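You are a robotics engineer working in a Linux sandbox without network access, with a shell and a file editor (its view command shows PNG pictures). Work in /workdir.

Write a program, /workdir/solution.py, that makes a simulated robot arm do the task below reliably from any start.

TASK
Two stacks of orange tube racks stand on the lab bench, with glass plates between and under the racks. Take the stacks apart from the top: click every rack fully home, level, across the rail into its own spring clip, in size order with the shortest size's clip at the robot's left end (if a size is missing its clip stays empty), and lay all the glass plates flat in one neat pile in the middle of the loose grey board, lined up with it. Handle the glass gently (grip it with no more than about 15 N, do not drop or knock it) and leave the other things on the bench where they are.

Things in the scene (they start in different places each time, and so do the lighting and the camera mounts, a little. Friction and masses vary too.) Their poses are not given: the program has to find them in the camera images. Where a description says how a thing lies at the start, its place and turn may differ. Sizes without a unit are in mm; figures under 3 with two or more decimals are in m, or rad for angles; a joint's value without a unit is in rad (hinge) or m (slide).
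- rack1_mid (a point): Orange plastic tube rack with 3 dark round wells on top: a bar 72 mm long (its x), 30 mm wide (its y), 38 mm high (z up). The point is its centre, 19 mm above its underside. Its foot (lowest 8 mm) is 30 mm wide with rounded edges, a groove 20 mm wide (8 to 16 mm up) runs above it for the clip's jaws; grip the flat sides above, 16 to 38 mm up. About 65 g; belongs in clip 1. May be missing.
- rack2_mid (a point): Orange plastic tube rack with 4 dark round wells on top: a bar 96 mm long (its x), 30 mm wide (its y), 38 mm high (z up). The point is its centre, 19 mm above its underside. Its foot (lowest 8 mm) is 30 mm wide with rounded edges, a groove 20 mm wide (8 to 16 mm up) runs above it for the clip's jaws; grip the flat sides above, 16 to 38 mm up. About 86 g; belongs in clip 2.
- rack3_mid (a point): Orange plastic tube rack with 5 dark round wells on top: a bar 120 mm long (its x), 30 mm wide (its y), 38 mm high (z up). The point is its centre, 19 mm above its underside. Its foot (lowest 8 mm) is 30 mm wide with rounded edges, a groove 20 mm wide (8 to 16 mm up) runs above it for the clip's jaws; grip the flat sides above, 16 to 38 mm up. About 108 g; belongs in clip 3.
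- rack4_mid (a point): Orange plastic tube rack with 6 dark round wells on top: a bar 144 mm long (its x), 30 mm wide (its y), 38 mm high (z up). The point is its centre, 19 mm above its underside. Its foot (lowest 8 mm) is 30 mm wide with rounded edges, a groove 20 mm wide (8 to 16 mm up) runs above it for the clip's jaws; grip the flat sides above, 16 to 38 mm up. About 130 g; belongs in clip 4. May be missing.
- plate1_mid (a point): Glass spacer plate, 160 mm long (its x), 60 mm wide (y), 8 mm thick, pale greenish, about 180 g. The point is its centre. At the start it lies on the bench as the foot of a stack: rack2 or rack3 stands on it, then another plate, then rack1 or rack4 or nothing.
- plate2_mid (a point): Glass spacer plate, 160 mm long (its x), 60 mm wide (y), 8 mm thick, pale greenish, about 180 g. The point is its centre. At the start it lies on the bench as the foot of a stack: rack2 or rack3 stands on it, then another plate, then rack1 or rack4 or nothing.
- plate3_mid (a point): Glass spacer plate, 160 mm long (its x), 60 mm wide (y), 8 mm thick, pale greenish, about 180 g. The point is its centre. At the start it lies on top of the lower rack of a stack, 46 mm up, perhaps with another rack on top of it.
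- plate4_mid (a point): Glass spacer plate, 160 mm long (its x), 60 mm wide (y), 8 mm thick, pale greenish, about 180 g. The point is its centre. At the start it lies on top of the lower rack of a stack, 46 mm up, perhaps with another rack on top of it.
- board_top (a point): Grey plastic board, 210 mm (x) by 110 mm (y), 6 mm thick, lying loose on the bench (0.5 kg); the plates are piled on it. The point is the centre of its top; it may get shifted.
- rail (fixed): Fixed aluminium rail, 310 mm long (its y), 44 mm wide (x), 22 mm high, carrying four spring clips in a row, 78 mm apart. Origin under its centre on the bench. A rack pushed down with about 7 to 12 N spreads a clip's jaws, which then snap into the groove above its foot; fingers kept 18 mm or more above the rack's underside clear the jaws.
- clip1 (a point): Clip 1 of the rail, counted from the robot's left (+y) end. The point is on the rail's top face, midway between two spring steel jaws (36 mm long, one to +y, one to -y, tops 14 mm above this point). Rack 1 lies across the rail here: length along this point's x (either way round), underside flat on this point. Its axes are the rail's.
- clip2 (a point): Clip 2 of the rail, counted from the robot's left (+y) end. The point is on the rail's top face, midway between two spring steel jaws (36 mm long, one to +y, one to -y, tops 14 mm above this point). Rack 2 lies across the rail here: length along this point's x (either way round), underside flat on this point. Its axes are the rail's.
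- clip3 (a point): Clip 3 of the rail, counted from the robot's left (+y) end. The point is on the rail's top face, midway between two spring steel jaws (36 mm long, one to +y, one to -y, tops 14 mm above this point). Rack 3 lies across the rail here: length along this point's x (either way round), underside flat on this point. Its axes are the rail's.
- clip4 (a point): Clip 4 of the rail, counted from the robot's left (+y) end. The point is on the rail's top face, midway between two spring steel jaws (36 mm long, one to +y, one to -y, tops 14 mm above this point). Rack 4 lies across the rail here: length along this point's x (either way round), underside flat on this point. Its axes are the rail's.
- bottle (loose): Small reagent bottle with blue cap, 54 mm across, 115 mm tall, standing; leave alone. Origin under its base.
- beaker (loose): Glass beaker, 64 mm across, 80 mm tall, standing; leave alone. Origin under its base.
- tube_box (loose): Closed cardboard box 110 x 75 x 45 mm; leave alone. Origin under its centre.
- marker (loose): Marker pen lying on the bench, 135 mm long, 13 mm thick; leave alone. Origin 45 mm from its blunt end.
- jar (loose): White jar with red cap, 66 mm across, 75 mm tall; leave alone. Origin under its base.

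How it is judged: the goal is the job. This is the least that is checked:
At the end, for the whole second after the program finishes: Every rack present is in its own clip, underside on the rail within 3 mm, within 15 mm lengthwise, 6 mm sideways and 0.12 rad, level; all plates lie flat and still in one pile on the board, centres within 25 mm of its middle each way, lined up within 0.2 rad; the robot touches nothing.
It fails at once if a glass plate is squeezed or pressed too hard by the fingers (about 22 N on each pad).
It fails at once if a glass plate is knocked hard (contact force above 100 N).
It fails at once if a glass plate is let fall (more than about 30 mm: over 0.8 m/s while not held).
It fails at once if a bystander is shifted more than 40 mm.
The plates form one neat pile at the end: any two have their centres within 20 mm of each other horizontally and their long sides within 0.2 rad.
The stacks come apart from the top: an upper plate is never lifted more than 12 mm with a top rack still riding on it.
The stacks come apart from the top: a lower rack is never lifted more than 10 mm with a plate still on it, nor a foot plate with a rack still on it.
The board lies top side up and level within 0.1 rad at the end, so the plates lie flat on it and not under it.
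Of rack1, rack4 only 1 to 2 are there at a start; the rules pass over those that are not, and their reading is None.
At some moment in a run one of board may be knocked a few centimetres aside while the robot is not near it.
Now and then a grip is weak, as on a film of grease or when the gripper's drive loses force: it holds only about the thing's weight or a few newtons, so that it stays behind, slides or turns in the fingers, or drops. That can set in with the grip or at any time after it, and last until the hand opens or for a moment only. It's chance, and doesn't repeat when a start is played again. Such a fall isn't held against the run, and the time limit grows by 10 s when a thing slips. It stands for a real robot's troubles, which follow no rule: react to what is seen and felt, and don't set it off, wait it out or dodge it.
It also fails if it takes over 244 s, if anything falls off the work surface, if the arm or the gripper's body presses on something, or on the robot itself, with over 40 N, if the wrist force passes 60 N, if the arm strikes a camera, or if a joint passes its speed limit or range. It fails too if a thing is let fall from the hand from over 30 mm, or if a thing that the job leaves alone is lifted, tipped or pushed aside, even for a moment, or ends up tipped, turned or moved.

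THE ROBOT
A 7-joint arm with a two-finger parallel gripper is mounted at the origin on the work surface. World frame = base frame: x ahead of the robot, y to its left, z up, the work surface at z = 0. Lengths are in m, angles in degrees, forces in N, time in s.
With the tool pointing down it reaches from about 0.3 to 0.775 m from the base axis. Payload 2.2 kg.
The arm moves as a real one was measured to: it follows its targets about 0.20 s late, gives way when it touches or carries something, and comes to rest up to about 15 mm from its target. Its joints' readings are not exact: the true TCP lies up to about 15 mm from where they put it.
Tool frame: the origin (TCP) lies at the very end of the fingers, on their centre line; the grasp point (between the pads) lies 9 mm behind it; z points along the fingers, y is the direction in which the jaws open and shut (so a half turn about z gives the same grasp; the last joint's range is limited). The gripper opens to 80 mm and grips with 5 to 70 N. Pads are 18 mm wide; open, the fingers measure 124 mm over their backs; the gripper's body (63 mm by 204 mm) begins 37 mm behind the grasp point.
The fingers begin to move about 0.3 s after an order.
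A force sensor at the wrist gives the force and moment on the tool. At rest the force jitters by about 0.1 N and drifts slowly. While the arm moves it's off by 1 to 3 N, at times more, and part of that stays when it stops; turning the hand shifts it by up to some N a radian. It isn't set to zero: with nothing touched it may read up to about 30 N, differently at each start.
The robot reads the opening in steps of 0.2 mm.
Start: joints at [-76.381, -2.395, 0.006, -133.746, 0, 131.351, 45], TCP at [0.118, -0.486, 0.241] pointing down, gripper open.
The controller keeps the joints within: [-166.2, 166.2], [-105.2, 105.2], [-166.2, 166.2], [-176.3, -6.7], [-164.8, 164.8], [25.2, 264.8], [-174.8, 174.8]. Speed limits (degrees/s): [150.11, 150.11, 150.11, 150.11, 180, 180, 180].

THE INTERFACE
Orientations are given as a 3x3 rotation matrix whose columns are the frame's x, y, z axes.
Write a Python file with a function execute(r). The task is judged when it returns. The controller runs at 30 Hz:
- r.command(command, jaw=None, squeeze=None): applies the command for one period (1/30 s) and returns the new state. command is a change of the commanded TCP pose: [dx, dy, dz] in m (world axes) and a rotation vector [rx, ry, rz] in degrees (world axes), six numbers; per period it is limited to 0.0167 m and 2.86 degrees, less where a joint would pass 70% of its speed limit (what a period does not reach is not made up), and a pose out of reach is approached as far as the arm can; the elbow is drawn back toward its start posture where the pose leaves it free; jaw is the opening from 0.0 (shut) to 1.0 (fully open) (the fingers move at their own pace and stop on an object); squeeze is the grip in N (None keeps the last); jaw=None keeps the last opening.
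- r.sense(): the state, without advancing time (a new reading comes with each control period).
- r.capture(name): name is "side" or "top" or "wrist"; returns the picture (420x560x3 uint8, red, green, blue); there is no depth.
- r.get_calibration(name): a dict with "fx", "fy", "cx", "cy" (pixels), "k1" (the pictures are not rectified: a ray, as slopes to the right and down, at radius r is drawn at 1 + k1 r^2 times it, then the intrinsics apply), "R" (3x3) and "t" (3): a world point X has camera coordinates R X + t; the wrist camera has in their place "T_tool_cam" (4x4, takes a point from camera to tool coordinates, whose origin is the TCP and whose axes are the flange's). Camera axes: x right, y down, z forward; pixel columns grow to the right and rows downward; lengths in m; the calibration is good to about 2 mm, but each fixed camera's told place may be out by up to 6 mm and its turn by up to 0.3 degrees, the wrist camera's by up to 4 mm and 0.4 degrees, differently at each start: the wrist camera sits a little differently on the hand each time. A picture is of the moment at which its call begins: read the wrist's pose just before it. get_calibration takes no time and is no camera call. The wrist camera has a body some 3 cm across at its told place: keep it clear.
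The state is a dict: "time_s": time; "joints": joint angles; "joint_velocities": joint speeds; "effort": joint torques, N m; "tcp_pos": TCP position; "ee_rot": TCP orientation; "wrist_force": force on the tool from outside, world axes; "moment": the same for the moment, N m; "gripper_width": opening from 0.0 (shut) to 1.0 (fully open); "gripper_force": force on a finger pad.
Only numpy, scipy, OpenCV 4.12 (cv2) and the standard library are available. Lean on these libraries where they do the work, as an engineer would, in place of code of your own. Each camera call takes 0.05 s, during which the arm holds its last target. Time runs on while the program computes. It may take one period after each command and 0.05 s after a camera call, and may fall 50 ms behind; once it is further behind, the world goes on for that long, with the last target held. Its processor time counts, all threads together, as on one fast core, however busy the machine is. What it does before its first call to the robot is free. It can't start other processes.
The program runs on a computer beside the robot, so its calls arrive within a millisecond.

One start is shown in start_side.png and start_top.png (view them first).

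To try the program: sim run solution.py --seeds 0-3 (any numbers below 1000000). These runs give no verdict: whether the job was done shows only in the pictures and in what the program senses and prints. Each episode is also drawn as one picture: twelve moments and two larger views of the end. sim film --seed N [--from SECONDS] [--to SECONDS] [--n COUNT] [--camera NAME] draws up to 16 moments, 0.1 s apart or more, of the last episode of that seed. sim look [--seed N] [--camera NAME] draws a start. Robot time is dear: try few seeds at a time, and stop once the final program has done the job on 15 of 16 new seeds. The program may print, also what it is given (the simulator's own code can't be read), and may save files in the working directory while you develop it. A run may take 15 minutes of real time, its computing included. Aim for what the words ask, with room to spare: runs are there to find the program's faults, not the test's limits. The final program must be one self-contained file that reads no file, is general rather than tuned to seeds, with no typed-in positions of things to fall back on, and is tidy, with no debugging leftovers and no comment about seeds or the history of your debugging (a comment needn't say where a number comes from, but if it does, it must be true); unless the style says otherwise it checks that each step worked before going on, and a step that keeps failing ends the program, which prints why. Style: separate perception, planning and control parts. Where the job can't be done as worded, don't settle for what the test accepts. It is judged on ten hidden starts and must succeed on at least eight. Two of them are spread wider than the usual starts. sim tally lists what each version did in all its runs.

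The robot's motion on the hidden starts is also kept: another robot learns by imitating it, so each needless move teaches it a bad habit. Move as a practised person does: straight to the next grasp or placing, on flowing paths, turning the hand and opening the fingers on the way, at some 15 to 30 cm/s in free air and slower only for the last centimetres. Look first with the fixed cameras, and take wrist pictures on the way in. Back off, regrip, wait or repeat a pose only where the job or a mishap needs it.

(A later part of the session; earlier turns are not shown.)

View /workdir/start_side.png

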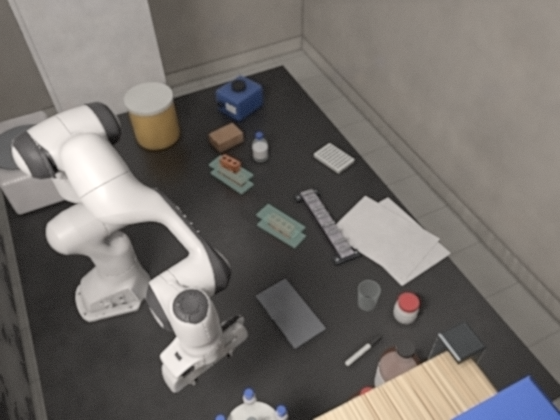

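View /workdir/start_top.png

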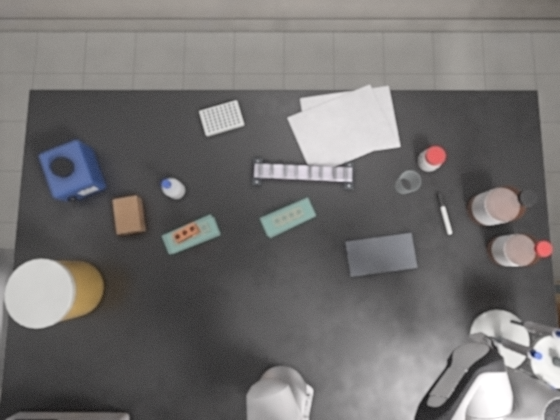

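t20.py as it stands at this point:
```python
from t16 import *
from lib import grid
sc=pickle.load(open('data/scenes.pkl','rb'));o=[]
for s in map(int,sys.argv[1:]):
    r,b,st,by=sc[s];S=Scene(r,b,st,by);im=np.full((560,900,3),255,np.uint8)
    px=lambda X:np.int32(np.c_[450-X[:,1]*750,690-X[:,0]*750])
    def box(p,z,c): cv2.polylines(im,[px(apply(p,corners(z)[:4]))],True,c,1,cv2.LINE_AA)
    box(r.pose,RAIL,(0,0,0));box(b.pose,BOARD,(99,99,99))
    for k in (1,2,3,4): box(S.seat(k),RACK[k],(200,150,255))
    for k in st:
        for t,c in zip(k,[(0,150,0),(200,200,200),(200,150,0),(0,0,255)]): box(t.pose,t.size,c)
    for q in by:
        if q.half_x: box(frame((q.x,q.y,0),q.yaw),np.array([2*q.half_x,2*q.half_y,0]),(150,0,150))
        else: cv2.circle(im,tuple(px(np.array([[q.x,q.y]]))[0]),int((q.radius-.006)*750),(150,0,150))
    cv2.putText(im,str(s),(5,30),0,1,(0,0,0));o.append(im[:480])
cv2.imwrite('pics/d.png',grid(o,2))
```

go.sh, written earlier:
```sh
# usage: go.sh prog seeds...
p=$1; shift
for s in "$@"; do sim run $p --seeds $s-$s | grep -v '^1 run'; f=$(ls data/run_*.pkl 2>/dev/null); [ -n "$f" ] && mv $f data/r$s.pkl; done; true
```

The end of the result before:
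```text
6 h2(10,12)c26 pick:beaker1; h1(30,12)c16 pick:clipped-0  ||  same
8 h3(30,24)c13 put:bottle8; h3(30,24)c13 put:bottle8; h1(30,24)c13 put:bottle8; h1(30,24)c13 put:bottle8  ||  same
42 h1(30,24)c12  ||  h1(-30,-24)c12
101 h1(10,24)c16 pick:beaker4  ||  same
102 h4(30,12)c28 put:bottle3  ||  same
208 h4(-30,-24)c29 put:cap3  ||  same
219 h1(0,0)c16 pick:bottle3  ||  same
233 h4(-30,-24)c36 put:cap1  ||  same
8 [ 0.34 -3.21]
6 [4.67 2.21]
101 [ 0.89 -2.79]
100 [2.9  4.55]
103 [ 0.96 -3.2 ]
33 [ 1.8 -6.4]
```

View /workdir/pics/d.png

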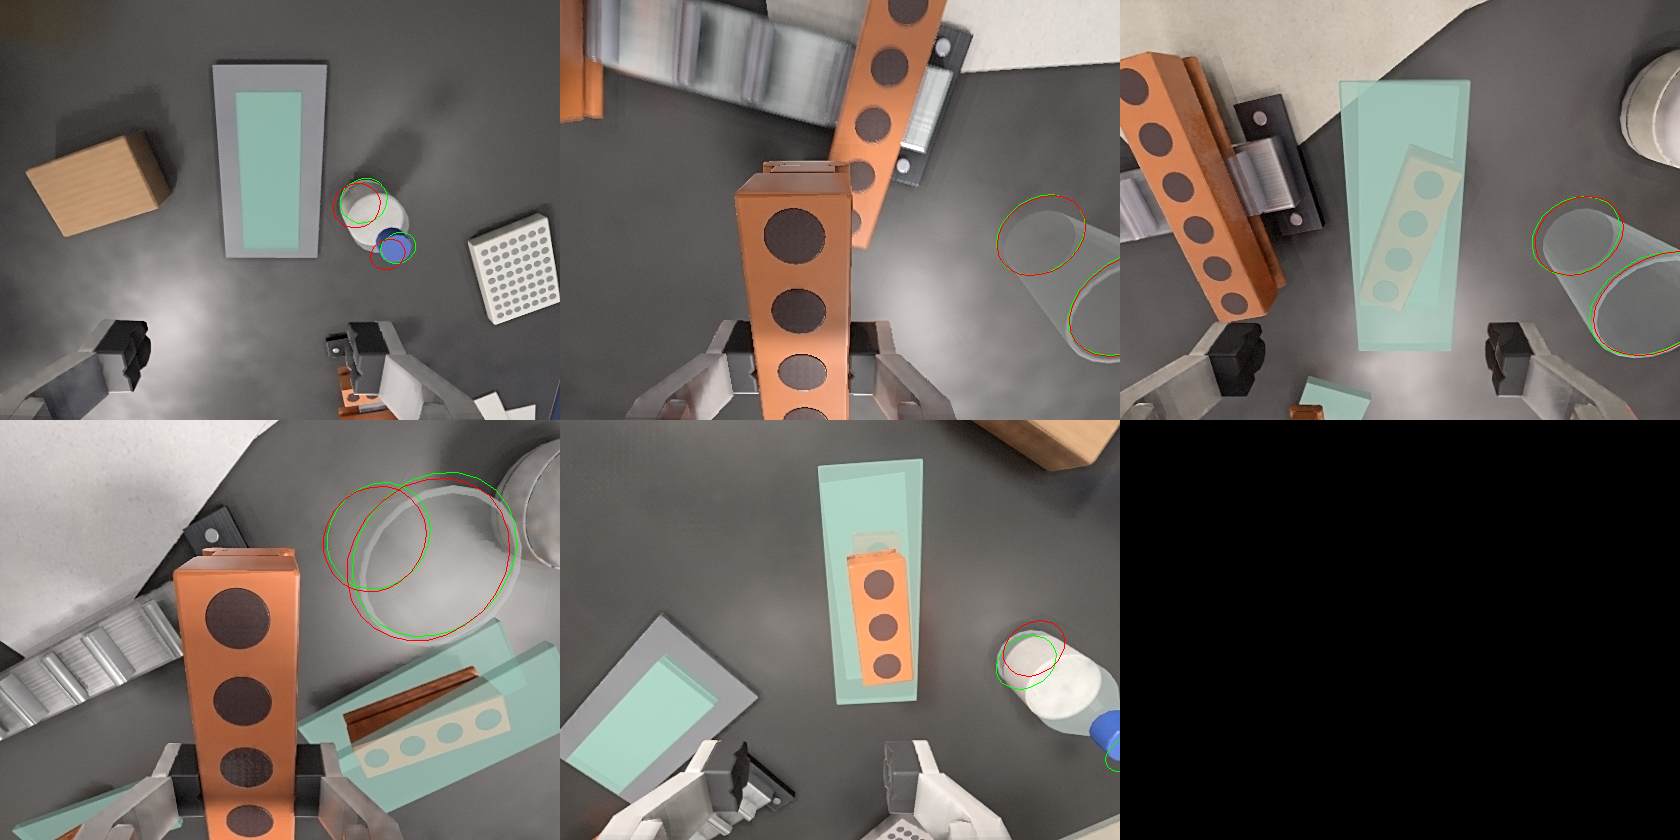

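```bash
cd /workdir && python3 t20.py 219 233 && sh go.sh dev.py 102 220; sim tally | tail -2
```

View /workdir/pics/d.png

```text
seed 102: ran (67.78 s, 1.51 s of it while the program computed)
  peaks (forces smoothed over 0.04 s; joint_speed as a share of its limit): {'wrist_N': 14.16, 'joint_speed': 0.48}
  printed:
        True 0.010 [0. 0.] (0, 0) 8 0
    rack 4 8.2 True [-0.3  0.8 -0.2  0.5  1.4  0.1] [-0.2  0.8  0.1  0.5 -2.8  0.8]
        True 0.002 [0.03 0.21] (0, 0) 8 27
    rack 1 17.1 True [-0.2  0.5 -1.   0.9  0.3 -1.1] [ 0.2  0.5 -0.7  0.9 -1.1  2.3]
        True 0.002 [0.02 0.21] (1, 0) 8 5
    plate 24.8 True [-0.2 -0.4  0.1  1.  -0.8 -2.9] [-0.3 -0.4 -0.2  1.5  4.9 -5.8]
        True 0.010 [0. 0.] (1, 1) 8 1
    rack 3 31.9 True [ 0.9  0.2  1.  -1.5 -2.8  2.3] [ 1.5  0.4  0.8 -1.6 30.  -3.2]
        True 0.001 [0.01 0.21] (1, 0) 8 4
    plate 40.0 True [-0.  -0.1  0.7 -0.8  0.7 -0.6] [-0.8 -0.   0.3  0.3  6.6 -2.1]
        True 0.001 [0.02 0.21] (1, 0) 7 4
    plate 47.5 True [ 0.2 -0.2  0.5 -0.6 -0.5 -0.1] [-0.4 -0.2 -0.3  0.   6.2 -1.5]
        True 0.008 [0. 0.] (1, 1) 8 1
    rack 2 56.1 True [ 0.8  0.4  1.7  1.  -1.4  1.3] [ 2.   0.6  1.1  1.  23.2 -3.9]
        True 0.001 [0.01 0.21] (1, 0) 8 4
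    plate 64.6 True [ 0.3  0.   1.1  0.5 -0.8 -0.2] [-0.8  0.2  0.4  0.8  3.4 -1.4]
    pile [ 1.  -0.3  0.5 -1.3  0.3 -1.8]
    Done after 66 s.
seed 102 drawn, picture: /workdir/pics/film_109_102.png
seed 220: ran (94.74 s, 2.42 s of it while the program computed)
  peaks (forces smoothed over 0.04 s; joint_speed as a share of its limit): {'wrist_N': 43.32, 'joint_speed': 0.47}
  printed:
        True 0.008 [0. 0.] (0, 0) 8 1
    rack 1 16.3 True [-0.5  1.1 -0.6  0.2  2.6  0.8] [0.1 1.2 0.2 0.2 6.5 4.4]
        True 0.001 [0. 0.] (1, 0) 8 1
    plate 23.8 True [0.  0.3 0.4 2.  0.1 0. ] [0.  0.3 0.2 2.  0.2 0.3]
    27.3 s: rack 3 is not where it was expected
    found rack 3 [ 0.346 -0.196  0.041] 0.0
    31.5 s: rack 3 is not where it was expected
    found rack 3 [ 0.347 -0.195  0.037] 0.01
        True 0.003 [0. 0.] (1, 0) 7 1
    rack 3 43.0 True [-0.4 -0.5  0.4 -2.  -0.6 -1.2] [-0.9 -0.8  0.7 -2.  -5.5  7.3]
    49.2 s: plate did not come along
    found plate [ 0.487 -0.051  0.007] 0.01
    53.9 s: the board has been knocked 38 mm aside
        True 0.001 [0. 0.] (0, 0) 8 1
    plate 58.4 True [-0.  -0.2  0.7 -1.8  1.2 -5.9] [-0.5  0.4  4.6 -1.6 -1.9 -1.5]
        True 0.003 [0. 0.] (1, 0) 8 1
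    68.1 s: plate slipped out of the fingers
    found plate [0.378 0.291 0.011] 0.12
        True 0.001 [0. 0.] (0, 0) -3 16
    75.1 s: plate slipped out of the fingers
    found plate [0.357 0.285 0.009] 0.02
        True 0.003 [0. 0.] (1, 0) 8 1
    plate 83.1 True [-1.   5.9 27.6 12.6  5.3  0.4] [-1.   3.5 21.6 12.8 14.1 -1.1]
    83.1 s: plate is not properly in its place
    85.8 s: no firm grip on plate (55 mm, 0 N)
    89.0 s: no firm grip on plate (55 mm, 0 N)
    92.2 s: no firm grip on plate (55 mm, 0 N)
    Stopped: plate failed 6 times; last, no firm grip on plate (55 mm, 0 N).
seed 220 drawn, picture: /workdir/pics/film_110_220.png
version 13, dev.py: 2 runs, on seeds 102,220; peak wrist force 43 N, highest fall 15 mm, largest shift of a thing to be left alone 0 mm
The program as it stands hasn't run.
```

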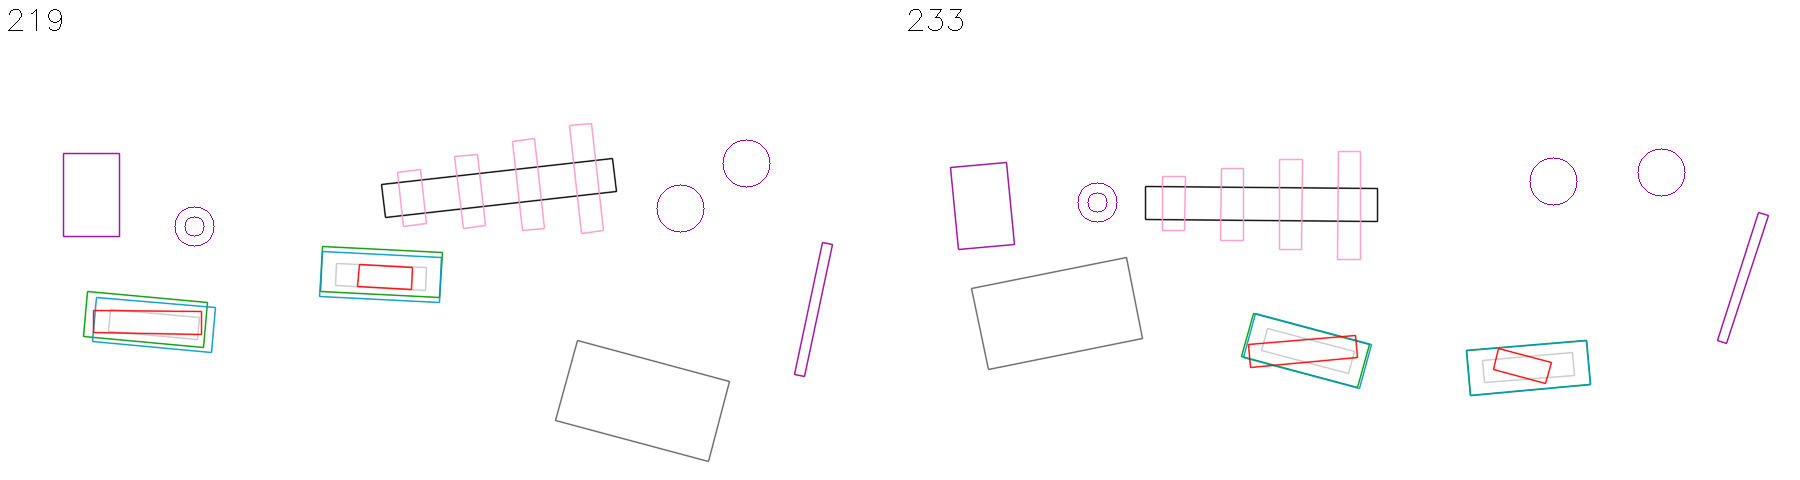

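View /workdir/pics/film_110_220.png

```bash
cd /workdir && python3 an.py 220 ie 23 41 | cut -c1-120; cp pics/i.png pics/i6.png; python3 an.py 220 ie 43 84 | cut -c1-120;  python3 an.py 220 p 0 95
```

View /workdir/pics/i6.png

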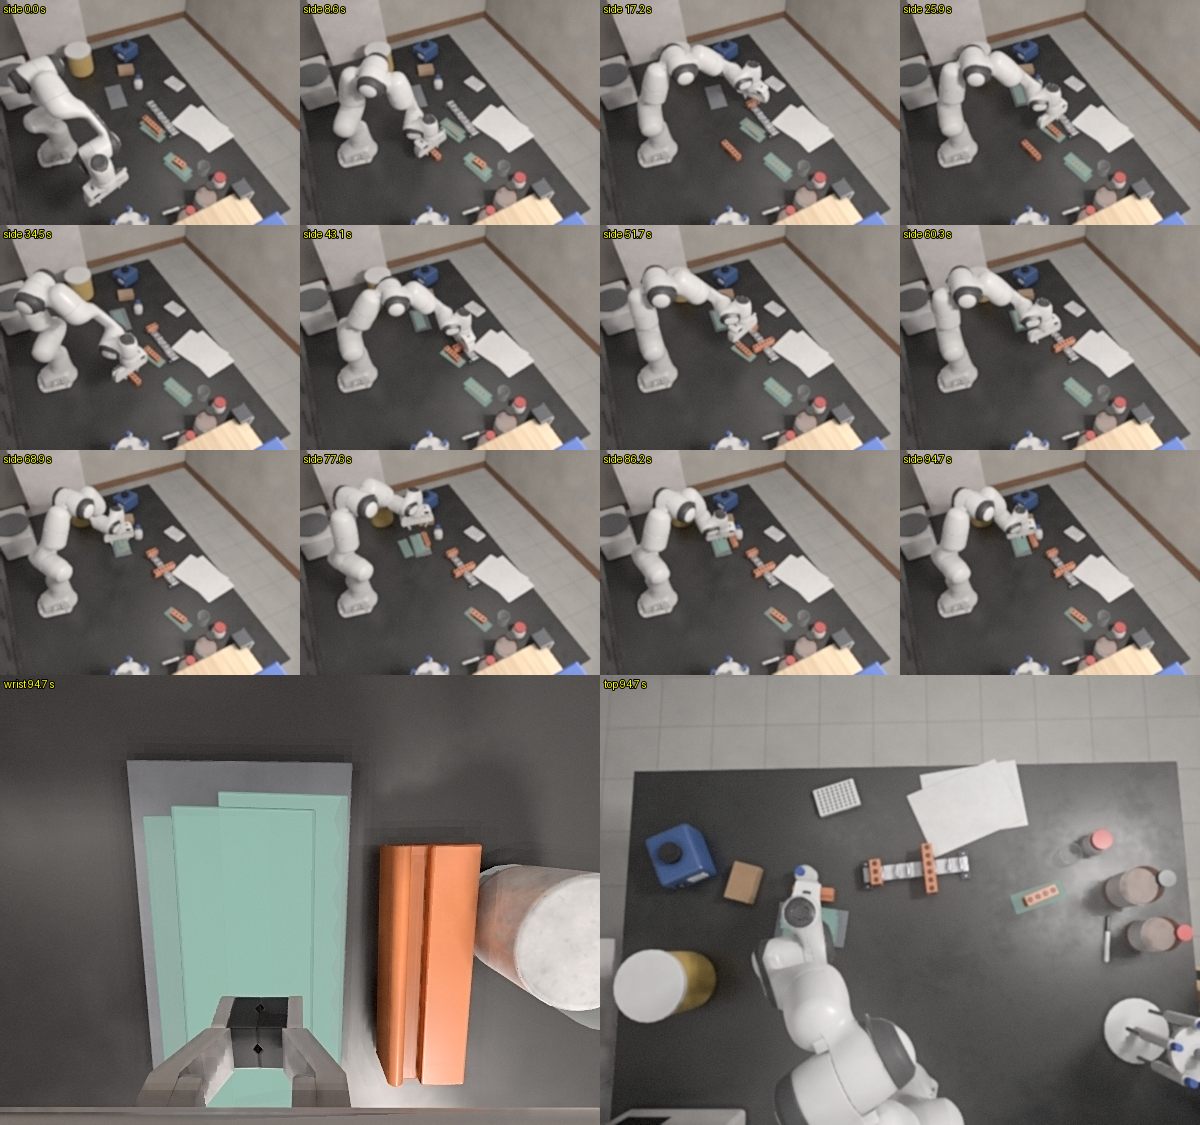

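```text
24 23.77 see_plate_close plate True 7ms [(array([423.33, 270.56,  14.13]), -98.2)] [ 0.44 -0.03  0.22 -0.71  1.31 -0.72 
25 25.45 see_rack rack 3 False 4ms [(array([ 517.05, -109.27,   46.  ]), -73.0)] [ 0.44 -0.03  0.22 -0.71  1.31 -0.72 -0
25 25.45 see_fingers  True 4ms [] [ 0.45 -0.02  0.21 -0.71  1.31 -0.72 -0.07] [-1.02  4.18 -2.52  7.77  1.87 -2.11]
26 25.67 see_rack rack 3 False 3ms [(array([ 517.05, -109.27,   46.  ]), -73.0)] [ 0.45 -0.02  0.21 -0.71  1.31 -0.72 -0
26 25.67 see_fingers  True 8ms [] [ 0.45 -0.02  0.21 -0.71  1.31 -0.72 -0.07] [-1.    4.19 -2.53  7.78  1.89 -2.07]
27 25.88 see_rack rack 3 False 4ms [(array([ 517.05, -109.27,   46.  ]), -73.0)] [ 0.45 -0.02  0.21 -0.71  1.31 -0.72 -0
27 25.88 see_fingers  True 7ms [] [ 0.45 -0.02  0.21 -0.7   1.31 -0.72 -0.07] [-0.98  4.2  -2.54  7.8   1.91 -2.03]
28 26.1 see_rack rack 3 False 3ms [(array([ 517.05, -109.27,   46.  ]), -73.0)] [ 0.45 -0.02  0.21 -0.7   1.31 -0.72 -0.
28 26.1 see_fingers  True 7ms [] [ 0.46 -0.02  0.2  -0.7   1.31 -0.72 -0.07] [-0.97  4.21 -2.55  7.82  1.92 -1.99]
29 26.32 see_rack rack 3 False 0ms [(array([ 517.05, -109.27,   46.  ]), -73.0)] [ 0.46 -0.02  0.2  -0.7   1.31 -0.72 -0
29 26.32 see_fingers  True 7ms [] [ 0.46 -0.02  0.2  -0.7   1.31 -0.72 -0.07] [-0.96  4.22 -2.56  7.84  1.92 -1.95]
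30 26.53 see_rack rack 3 False 0ms [(array([ 517.05, -109.27,   46.  ]), -73.0)] [ 0.46 -0.02  0.2  -0.7   1.31 -0.72 -0
30 26.53 see_fingers  True 8ms [] [ 0.46 -0.02  0.2  -0.7   1.31 -0.72 -0.07] [-0.95  4.23 -2.57  7.86  1.93 -1.93]
31 26.75 see_rack rack 3 False 4ms [(array([ 517.05, -109.27,   46.  ]), -73.0)] [ 0.46 -0.02  0.2  -0.7   1.31 -0.72 -0
32 26.97 see_rack rack 3 False 0ms [(array([ 517.05, -109.27,   46.  ]), -73.0)] [ 0.46 -0.02  0.2  -0.7   1.31 -0.72 -0
33 27.18 see_rack rack 3 False 4ms [(array([ 517.05, -109.27,   46.  ]), -73.0)] [ 0.46 -0.02  0.2  -0.7   1.31 -0.72 -0
34 28.83 see_rack rack 3 True 4ms [(array([ 345.9 , -196.04,   41.34]), -74.6)] [ 0.46 -0.02  0.2  -0.7   1.31 -0.72 -0.
35 29.62 see_rack rack 3 False 3ms [(array([ 345.9 , -196.04,   41.34]), -74.6)] [ 0.46 -0.02  0.2  -0.7   1.31 -0.72 -0
36 29.83 see_rack rack 3 False 4ms [(array([ 345.9 , -196.04,   41.34]), -74.6)] [ 0.46 -0.02  0.2  -0.7   1.31 -0.72 -0
37 30.05 see_rack rack 3 False 4ms [(array([ 345.9 , -196.04,   41.34]), -74.6)] [ 0.46 -0.02  0.2  -0.7   1.31 -0.72 -0
38 30.27 see_rack rack 3 False 4ms [(array([ 345.9 , -196.04,   41.34]), -74.6)] [ 0.46 -0.02  0.2  -0.7   1.31 -0.72 -0
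39 30.48 see_rack rack 3 False 3ms [(array([ 345.9 , -196.04,   41.34]), -74.6)] [ 0.46 -0.02  0.2  -0.7   1.31 -0.72 -0
40 30.7 see_rack rack 3 False 0ms [(array([ 345.9 , -196.04,   41.34]), -74.6)] [ 0.46 -0.02  0.2  -0.7   1.31 -0.72 -0.
41 30.92 see_rack rack 3 False 0ms [(array([ 345.9 , -196.04,   41.34]), -74.6)] [ 0.46 -0.02  0.2  -0.7   1.31 -0.72 -0
42 31.13 see_rack rack 3 False 0ms [(array([ 345.9 , -196.04,   41.34]), -74.6)] [ 0.46 -0.02  0.2  -0.7   1.31 -0.72 -0
43 31.35 see_rack rack 3 False 0ms [(array([ 345.9 , -196.04,   41.34]), -74.6)] [ 0.46 -0.02  0.2  -0.7   1.31 -0.72 -0
44 33.03 see_rack rack 3 False 4ms [(array([ 345.9 , -196.04,   38.  ]), 0.0)] [ 0.46 -0.02  0.2  -0.7   1.31 -0.72 -0.0
45 34.62 see_rack rack 3 True 7ms [(array([ 346.84, -194.92,   37.2 ]), -74.6)] [ 0.46 -0.02  0.2  -0.7   1.31 -0.72 -0.
46 34.7 see_rack rack 3 True 3ms [(array([ 346.88, -194.85,   37.05]), -74.7)] [ 0.46 -0.02  0.2  -0.7   1.31 -0.73 -0.0
47 35.35 see_rack rack 3 False 3ms [(array([ 346.88, -194.85,   37.05]), -74.7)] [ 0.46 -0.02  0.2  -0.7   1.31 -0.73 -0
48 35.57 see_rack rack 3 False 3ms [(array([ 346.88, -194.85,   37.05]), -74.7)] [ 0.46 -0.02  0.2  -0.7   1.31 -0.73 -0
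49 35.78 see_rack rack 3 False 4ms [(array([ 346.88, -194.85,   37.05]), -74.7)] [ 0.46 -0.02  0.2  -0.7   1.31 -0.73 -0
50 36.0 see_rack rack 3 False 4ms [(array([ 346.88, -194.85,   37.05]), -74.7)] [ 0.46 -0.02  0.2  -0.7   1.31 -0.73 -0.
51 36.22 see_rack rack 3 False 4ms [(array([ 346.88, -194.85,   37.05]), -74.7)] [ 0.46 -0.02  0.2  -0.7   1.31 -0.73 -0
52 36.43 see_rack rack 3 False 0ms [(array([ 346.88, -194.85,   37.05]), -74.7)] [ 0.46 -0.02  0.2  -0.7   1.31 -0.73 -0
53 36.65 see_rack rack 3 False 3ms [(array([ 346.88, -194.85,   37.05]), -74.7)] [ 0.46 -0.02  0.2  -0.7   1.31 -0.73 -0
54 36.87 see_rack rack 3 False 0ms [(array([ 346.88, -194.85,   37.05]), -74.7)] [ 0.46 -0.02  0.2  -0.7   1.31 -0.73 -0
55 37.08 see_rack rack 3 False 4ms [(array([ 346.88, -194.85,   37.05]), -74.7)] [ 0.46 -0.02  0.2  -0.7   1.31 -0.73 -0
56 40.4 see_rail rail True 8ms [(array([619.18, -38.09,  22.11]), 5.9)] [ 0.51 -0.03  0.14 -0.75  1.31 -0.62 -0.15] [-0.
56 40.4 see_rack_close rack 3 True 3ms [(array([ 541.88, -104.08,  130.67]), -138.8)] [ 0.51 -0.03  0.14 -0.74  1.31 -0.
57 40.62 see_rail rail True 11ms [(array([619.23, -38.14,  22.11]), 5.9)] [ 0.51 -0.03  0.14 -0.74  1.32 -0.62 -0.14] [-
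57 40.62 see_rack_close rack 3 True 3ms [(array([581.15, -92.63, 129.67]), -151.4)] [ 0.51 -0.03  0.14 -0.74  1.32 -0.62
58 40.83 see_rail rail True 8ms [(array([619.32, -38.11,  22.14]), 5.8)] [ 0.47  0.01  0.19 -0.73  1.35 -0.62 -0.17] [-0
58 40.83 see_rack_close rack 3 True 3ms [(array([603.07, -82.6 , 125.13]), -164.9)] [ 0.47  0.01  0.19 -0.73  1.35 -0.63
35 pictures
60 43.02 see_rack_close rack 3 True 4ms [(array([624.18, -75.91,  60.79]), -173.8)] [ 0.4   0.03  0.24 -0.71  1.36 -0.63
61 43.67 see_flat plate True 23ms [(array([ 518.74, -110.09,    8.09]), -67.7)] [ 0.41  0.04  0.23 -0.71  1.36 -0.63 -0.
62 44.18 see_flat plate False 27ms [(array([ 518.74, -110.09,    8.09]), -67.7)] [ 0.41  0.04  0.23 -0.71  1.36 -0.63 -0
63 45.13 see_flat plate False 27ms [(array([ 518.74, -110.09,    8.09]), -67.7)] [ 0.41  0.04  0.23 -0.71  1.36 -0.63 -0
64 45.35 see_flat plate False 31ms [(array([ 518.74, -110.09,    8.09]), -67.7)] [ 0.41  0.04  0.23 -0.71  1.36 -0.63 -0
65 45.57 see_flat plate False 31ms [(array([ 518.74, -110.09,    8.09]), -67.7)] [ 0.41  0.04  0.23 -0.71  1.36 -0.63 -0
66 45.78 see_flat plate False 31ms [(array([ 518.74, -110.09,    8.09]), -67.7)] [ 0.41  0.04  0.23 -0.71  1.36 -0.63 -0
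67 46.0 see_flat plate False 27ms [(array([ 518.74, -110.09,    8.09]), -67.7)] [ 0.41  0.04  0.23 -0.71  1.36 -0.63 -0.
68 49.18 see_plate_close plate False 11ms [(array([484.74, -49.46,   8.  ]), -67.6)] [ 0.41  0.04  0.23 -0.71  1.36 -0.6
69 51.13 see_fallen_plate plate True 107ms [(array([486.5 , -51.13,   7.45]), -66.9)] [ 0.41  0.04  0.23 -0.7   1.36 -0.
70 51.27 see_flat plate True 32ms [(array([486.5 , -51.13,   7.44]), -66.9)] [ 0.41  0.04  0.23 -0.7   1.36 -0.63 -0.2 ]
72 56.14 see_flat board False 24ms [(array([460.91, 277.39,   6.  ]), 81.9)] [ 0.41  0.04  0.23 -0.7   1.36 -0.63 -0.2 ]
72 56.14 see_plate_close plate True 11ms [(array([466.79, 170.31,  92.07]), 34.6)] [ 0.41  0.04  0.23 -0.7   1.36 -0.63 
73 56.36 see_flat board False 23ms [(array([460.91, 277.39,   6.  ]), 81.9)] [ 0.41  0.04  0.23 -0.7   1.36 -0.63 -0.22]
73 56.36 see_plate_close plate True 8ms [(array([465.02, 199.83,  92.37]), 47.3)] [ 0.41  0.04  0.23 -0.7   1.36 -0.63 -
74 56.58 see_flat board True 24ms [(array([457.59, 273.89,   5.96]), 81.9)] [ 0.35  0.04  0.3  -0.68  1.37 -0.64 -0.25] 
74 56.58 see_plate_close plate True 11ms [(array([463.12, 234.94,  92.57]), 61.1)] [ 0.35  0.04  0.3  -0.68  1.38 -0.64 
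75 56.79 see_flat board False 11ms [(array([457.59, 273.89,   5.96]), 81.9)] [ 0.35  0.04  0.3  -0.68  1.38 -0.64 -0.25]
75 56.79 see_plate_close plate True 7ms [(array([460.76, 262.26,  87.86]), 75.0)] [ 0.35  0.04  0.3  -0.68  1.38 -0.64 -
76 57.01 see_flat board True 12ms [(array([457.61, 274.  ,   5.92]), 81.9)] [ 0.27  0.02  0.37 -0.69  1.4  -0.63 -0.27] 
76 57.01 see_plate_close plate True 7ms [(array([457.06, 273.79,  68.2 ]), 81.5)] [ 0.27  0.02  0.37 -0.69  1.4  -0.63 -
77 58.36 see_plate_close plate True 11ms [(array([457.09, 273.54,  26.5 ]), 81.8)] [ 0.27  0.03  0.36 -0.66  1.39 -0.65 
78 61.27 see_flat plate True 19ms [(array([ 528.82, -384.35,   54.62]), -72.4)] [ 0.13  0.08  0.48 -0.66  1.47 -0.69 -0.
79 61.49 see_flat plate True 28ms [(array([ 531.72, -394.11,   54.64]), -72.1)] [ 0.1   0.11  0.51 -0.6   1.49 -0.81 -0.
79 61.49 peek rack 2 None 4ms [(array([ 535. , -397.9,   46. ]), -67.0)] [ 0.1   0.11  0.51 -0.6   1.49 -0.81 -0.32] [-1
80 61.71 see_flat plate True 12ms [(array([ 532.04, -394.4 ,   54.61]), -72.1)] [ 0.08  0.12  0.52 -0.59  1.5  -0.82 -0.
82 66.01 see_flat board True 12ms [(array([457.66, 273.96,   5.84]), 81.8)] [ 0.09  0.11  0.51 -0.58  1.53 -0.79 -0.35] 
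82 66.01 see_plate_close plate True 11ms [(array([469.04, 170.29, 100.18]), -94.4)] [ 0.09  0.11  0.51 -0.58  1.53 -0.79
83 66.22 see_flat board True 8ms [(array([457.75, 273.99,   5.82]), 81.8)] [ 0.1   0.1   0.51 -0.57  1.55 -0.79 -0.36] [
83 66.22 see_plate_close plate True 8ms [(array([463.03, 224.5 ,  97.54]), -96.5)] [ 0.1   0.1   0.5  -0.57  1.55 -0.79 
84 66.44 see_flat board True 12ms [(array([457.86, 273.99,   5.81]), 81.8)] [ 0.11  0.09  0.51 -0.56  1.55 -0.79 -0.35] 
84 66.44 see_plate_close plate True 11ms [(array([456.53, 266.43,  79.46]), -97.6)] [ 0.11  0.09  0.51 -0.56  1.55 -0.79
85 66.66 see_flat board True 7ms [(array([457.78, 273.99,   5.81]), 81.8)] [ 0.11  0.08  0.5  -0.57  1.56 -0.78 -0.38] [
85 66.66 see_plate_close plate True 11ms [(array([460.76, 276.21,  68.41]), -98.1)] [ 0.11  0.08  0.5  -0.57  1.56 -0.78
86 70.34 see_fallen_plate plate True 103ms [(array([378.16, 291.11,  11.08]), 82.0)] [ 0.11  0.08  0.5  -0.57  1.56 -0.7
87 70.55 see_flat plate True 28ms [(array([378.3 , 291.07,  11.37]), 81.9)] [ 0.11  0.08  0.5  -0.57  1.56 -0.78 -0.38] 
88 71.2 see_flat plate True 11ms [(array([378.24, 291.18,  10.92]), 81.9)] [ 0.11  0.06  0.5  -0.6   1.58 -0.75 -0.39] [
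89 71.42 see_flat plate True 7ms [(array([378.37, 291.2 ,  11.14]), 81.9)] [ 0.11  0.06  0.5  -0.62  1.59 -0.72 -0.4 ] [
91 73.25 see_flat board True 12ms [(array([458.03, 274.28,   5.85]), 81.9)] [ 0.04  0.09  0.63 -0.64  1.56 -0.64 -0.38] 
91 73.25 see_plate_close plate True 8ms [(array([381.42, 291.68,  11.36]), 81.5)] [ 0.04  0.09  0.63 -0.64  1.56 -0.64 -
92 74.1 see_flat board True 11ms [(array([458.34, 274.51,   5.82]), 81.9)] [ 0.07  0.07  0.59 -0.61  1.57 -0.6  -0.37] [
92 74.1 see_plate_close plate True 8ms [(array([420.61, 280.49,  98.54]), 81.8)] [ 0.07  0.07  0.59 -0.61  1.57 -0.6  -0
93 74.32 see_flat board True 11ms [(array([458.36, 274.52,   5.81]), 81.9)] [ 0.08  0.06  0.58 -0.62  1.57 -0.58 -0.37] 
93 74.32 see_plate_close plate True 11ms [(array([446.11, 275.35,  88.22]), 81.7)] [ 0.08  0.06  0.58 -0.62  1.57 -0.58 
94 74.53 see_flat board True 7ms [(array([458.36, 274.55,   5.82]), 81.9)] [ 0.08  0.06  0.57 -0.62  1.57 -0.55 -0.39] [
94 74.53 see_plate_close plate True 7ms [(array([458.05, 272.88,  67.53]), 81.8)] [ 0.08  0.06  0.57 -0.62  1.57 -0.55 -
95 77.18 see_fallen_plate plate True 116ms [(array([356.7 , 284.62,   8.65]), -91.4)] [ 0.08  0.06  0.57 -0.62  1.57 -0.
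96 77.58 see_flat plate True 28ms [(array([356.6 , 284.59,   8.55]), -91.3)] [ 0.08  0.06  0.57 -0.62  1.57 -0.55 -0.38]
97 78.0 see_flat plate True 7ms [(array([356.47, 284.63,   8.26]), -91.3)] [ 0.08  0.06  0.56 -0.63  1.57 -0.54 -0.38] [
98 78.22 see_flat plate True 7ms [(array([356.58, 284.61,   8.55]), -91.4)] [ 0.08  0.06  0.56 -0.63  1.58 -0.55 -0.38] 
100 80.08 see_flat board False 7ms [(array([458.33, 274.53,   5.82]), 81.9)] [ 0.08  0.06  0.56 -0.63  1.58 -0.55 -0.38]
100 80.08 see_plate_close plate True 7ms [(array([358.56, 284.87,   8.92]), -91.4)] [ 0.08  0.06  0.57 -0.63  1.58 -0.54
101 80.3 see_flat board False 11ms [(array([458.34, 274.54,   5.82]), 81.9)] [ 0.08  0.06  0.57 -0.63  1.58 -0.54 -0.39]
101 80.3 see_plate_close plate True 7ms [(array([357.54, 284.45,   9.3 ]), -91.4)] [ 0.08  0.06  0.57 -0.63  1.58 -0.54 
102 80.52 see_flat board True 11ms [(array([458.48, 274.58,   5.82]), 81.9)] [ 0.1   0.11  0.59 -0.63  1.55 -0.58 -0.37]
102 80.52 see_plate_close plate True 8ms [(array([358.41, 285.54,  28.33]), -91.2)] [ 0.1   0.11  0.59 -0.63  1.55 -0.58
103 80.9 see_flat board True 7ms [(array([458.53, 274.6 ,   5.81]), 81.9)] [ 0.11  0.09  0.58 -0.63  1.55 -0.58 -0.38] [
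103 80.9 see_plate_close plate True 12ms [(array([413.59, 278.54,  96.06]), -95.2)] [ 0.12  0.1   0.58 -0.63  1.55 -0.58
104 81.12 see_flat board True 12ms [(array([458.6 , 274.65,   5.81]), 81.9)] [ 0.12  0.09  0.57 -0.63  1.55 -0.57 -0.4 ]
104 81.12 see_plate_close plate True 11ms [(array([444.6 , 273.74,  86.1 ]), -97.5)] [ 0.11  0.09  0.57 -0.63  1.55 -0.5
105 81.33 see_flat board True 11ms [(array([458.72, 274.73,   5.81]), 81.9)] [ 0.13  0.11  0.53 -0.62  1.55 -0.56 -0.42]
105 81.33 see_plate_close plate True 8ms [(array([457.94, 271.16,  61.57]), -98.5)] [ 0.13  0.11  0.53 -0.62  1.55 -0.56
106 83.12 see_plate_close plate True 15ms [(array([462.38, 275.27,  51.45]), -98.2)] [ 0.09  0.13  0.53 -0.57  1.54 -0.5
107 83.73 see_flat plate False 35ms [(array([462.38, 275.27,  51.45]), -98.2)] [ 0.09  0.13  0.53 -0.57  1.54 -0.58 -0.4
108 83.95 see_flat plate False 35ms [(array([462.38, 275.27,  51.45]), -98.2)] [ 0.09  0.13  0.53 -0.57  1.54 -0.58 -0.4
49 pictures
```

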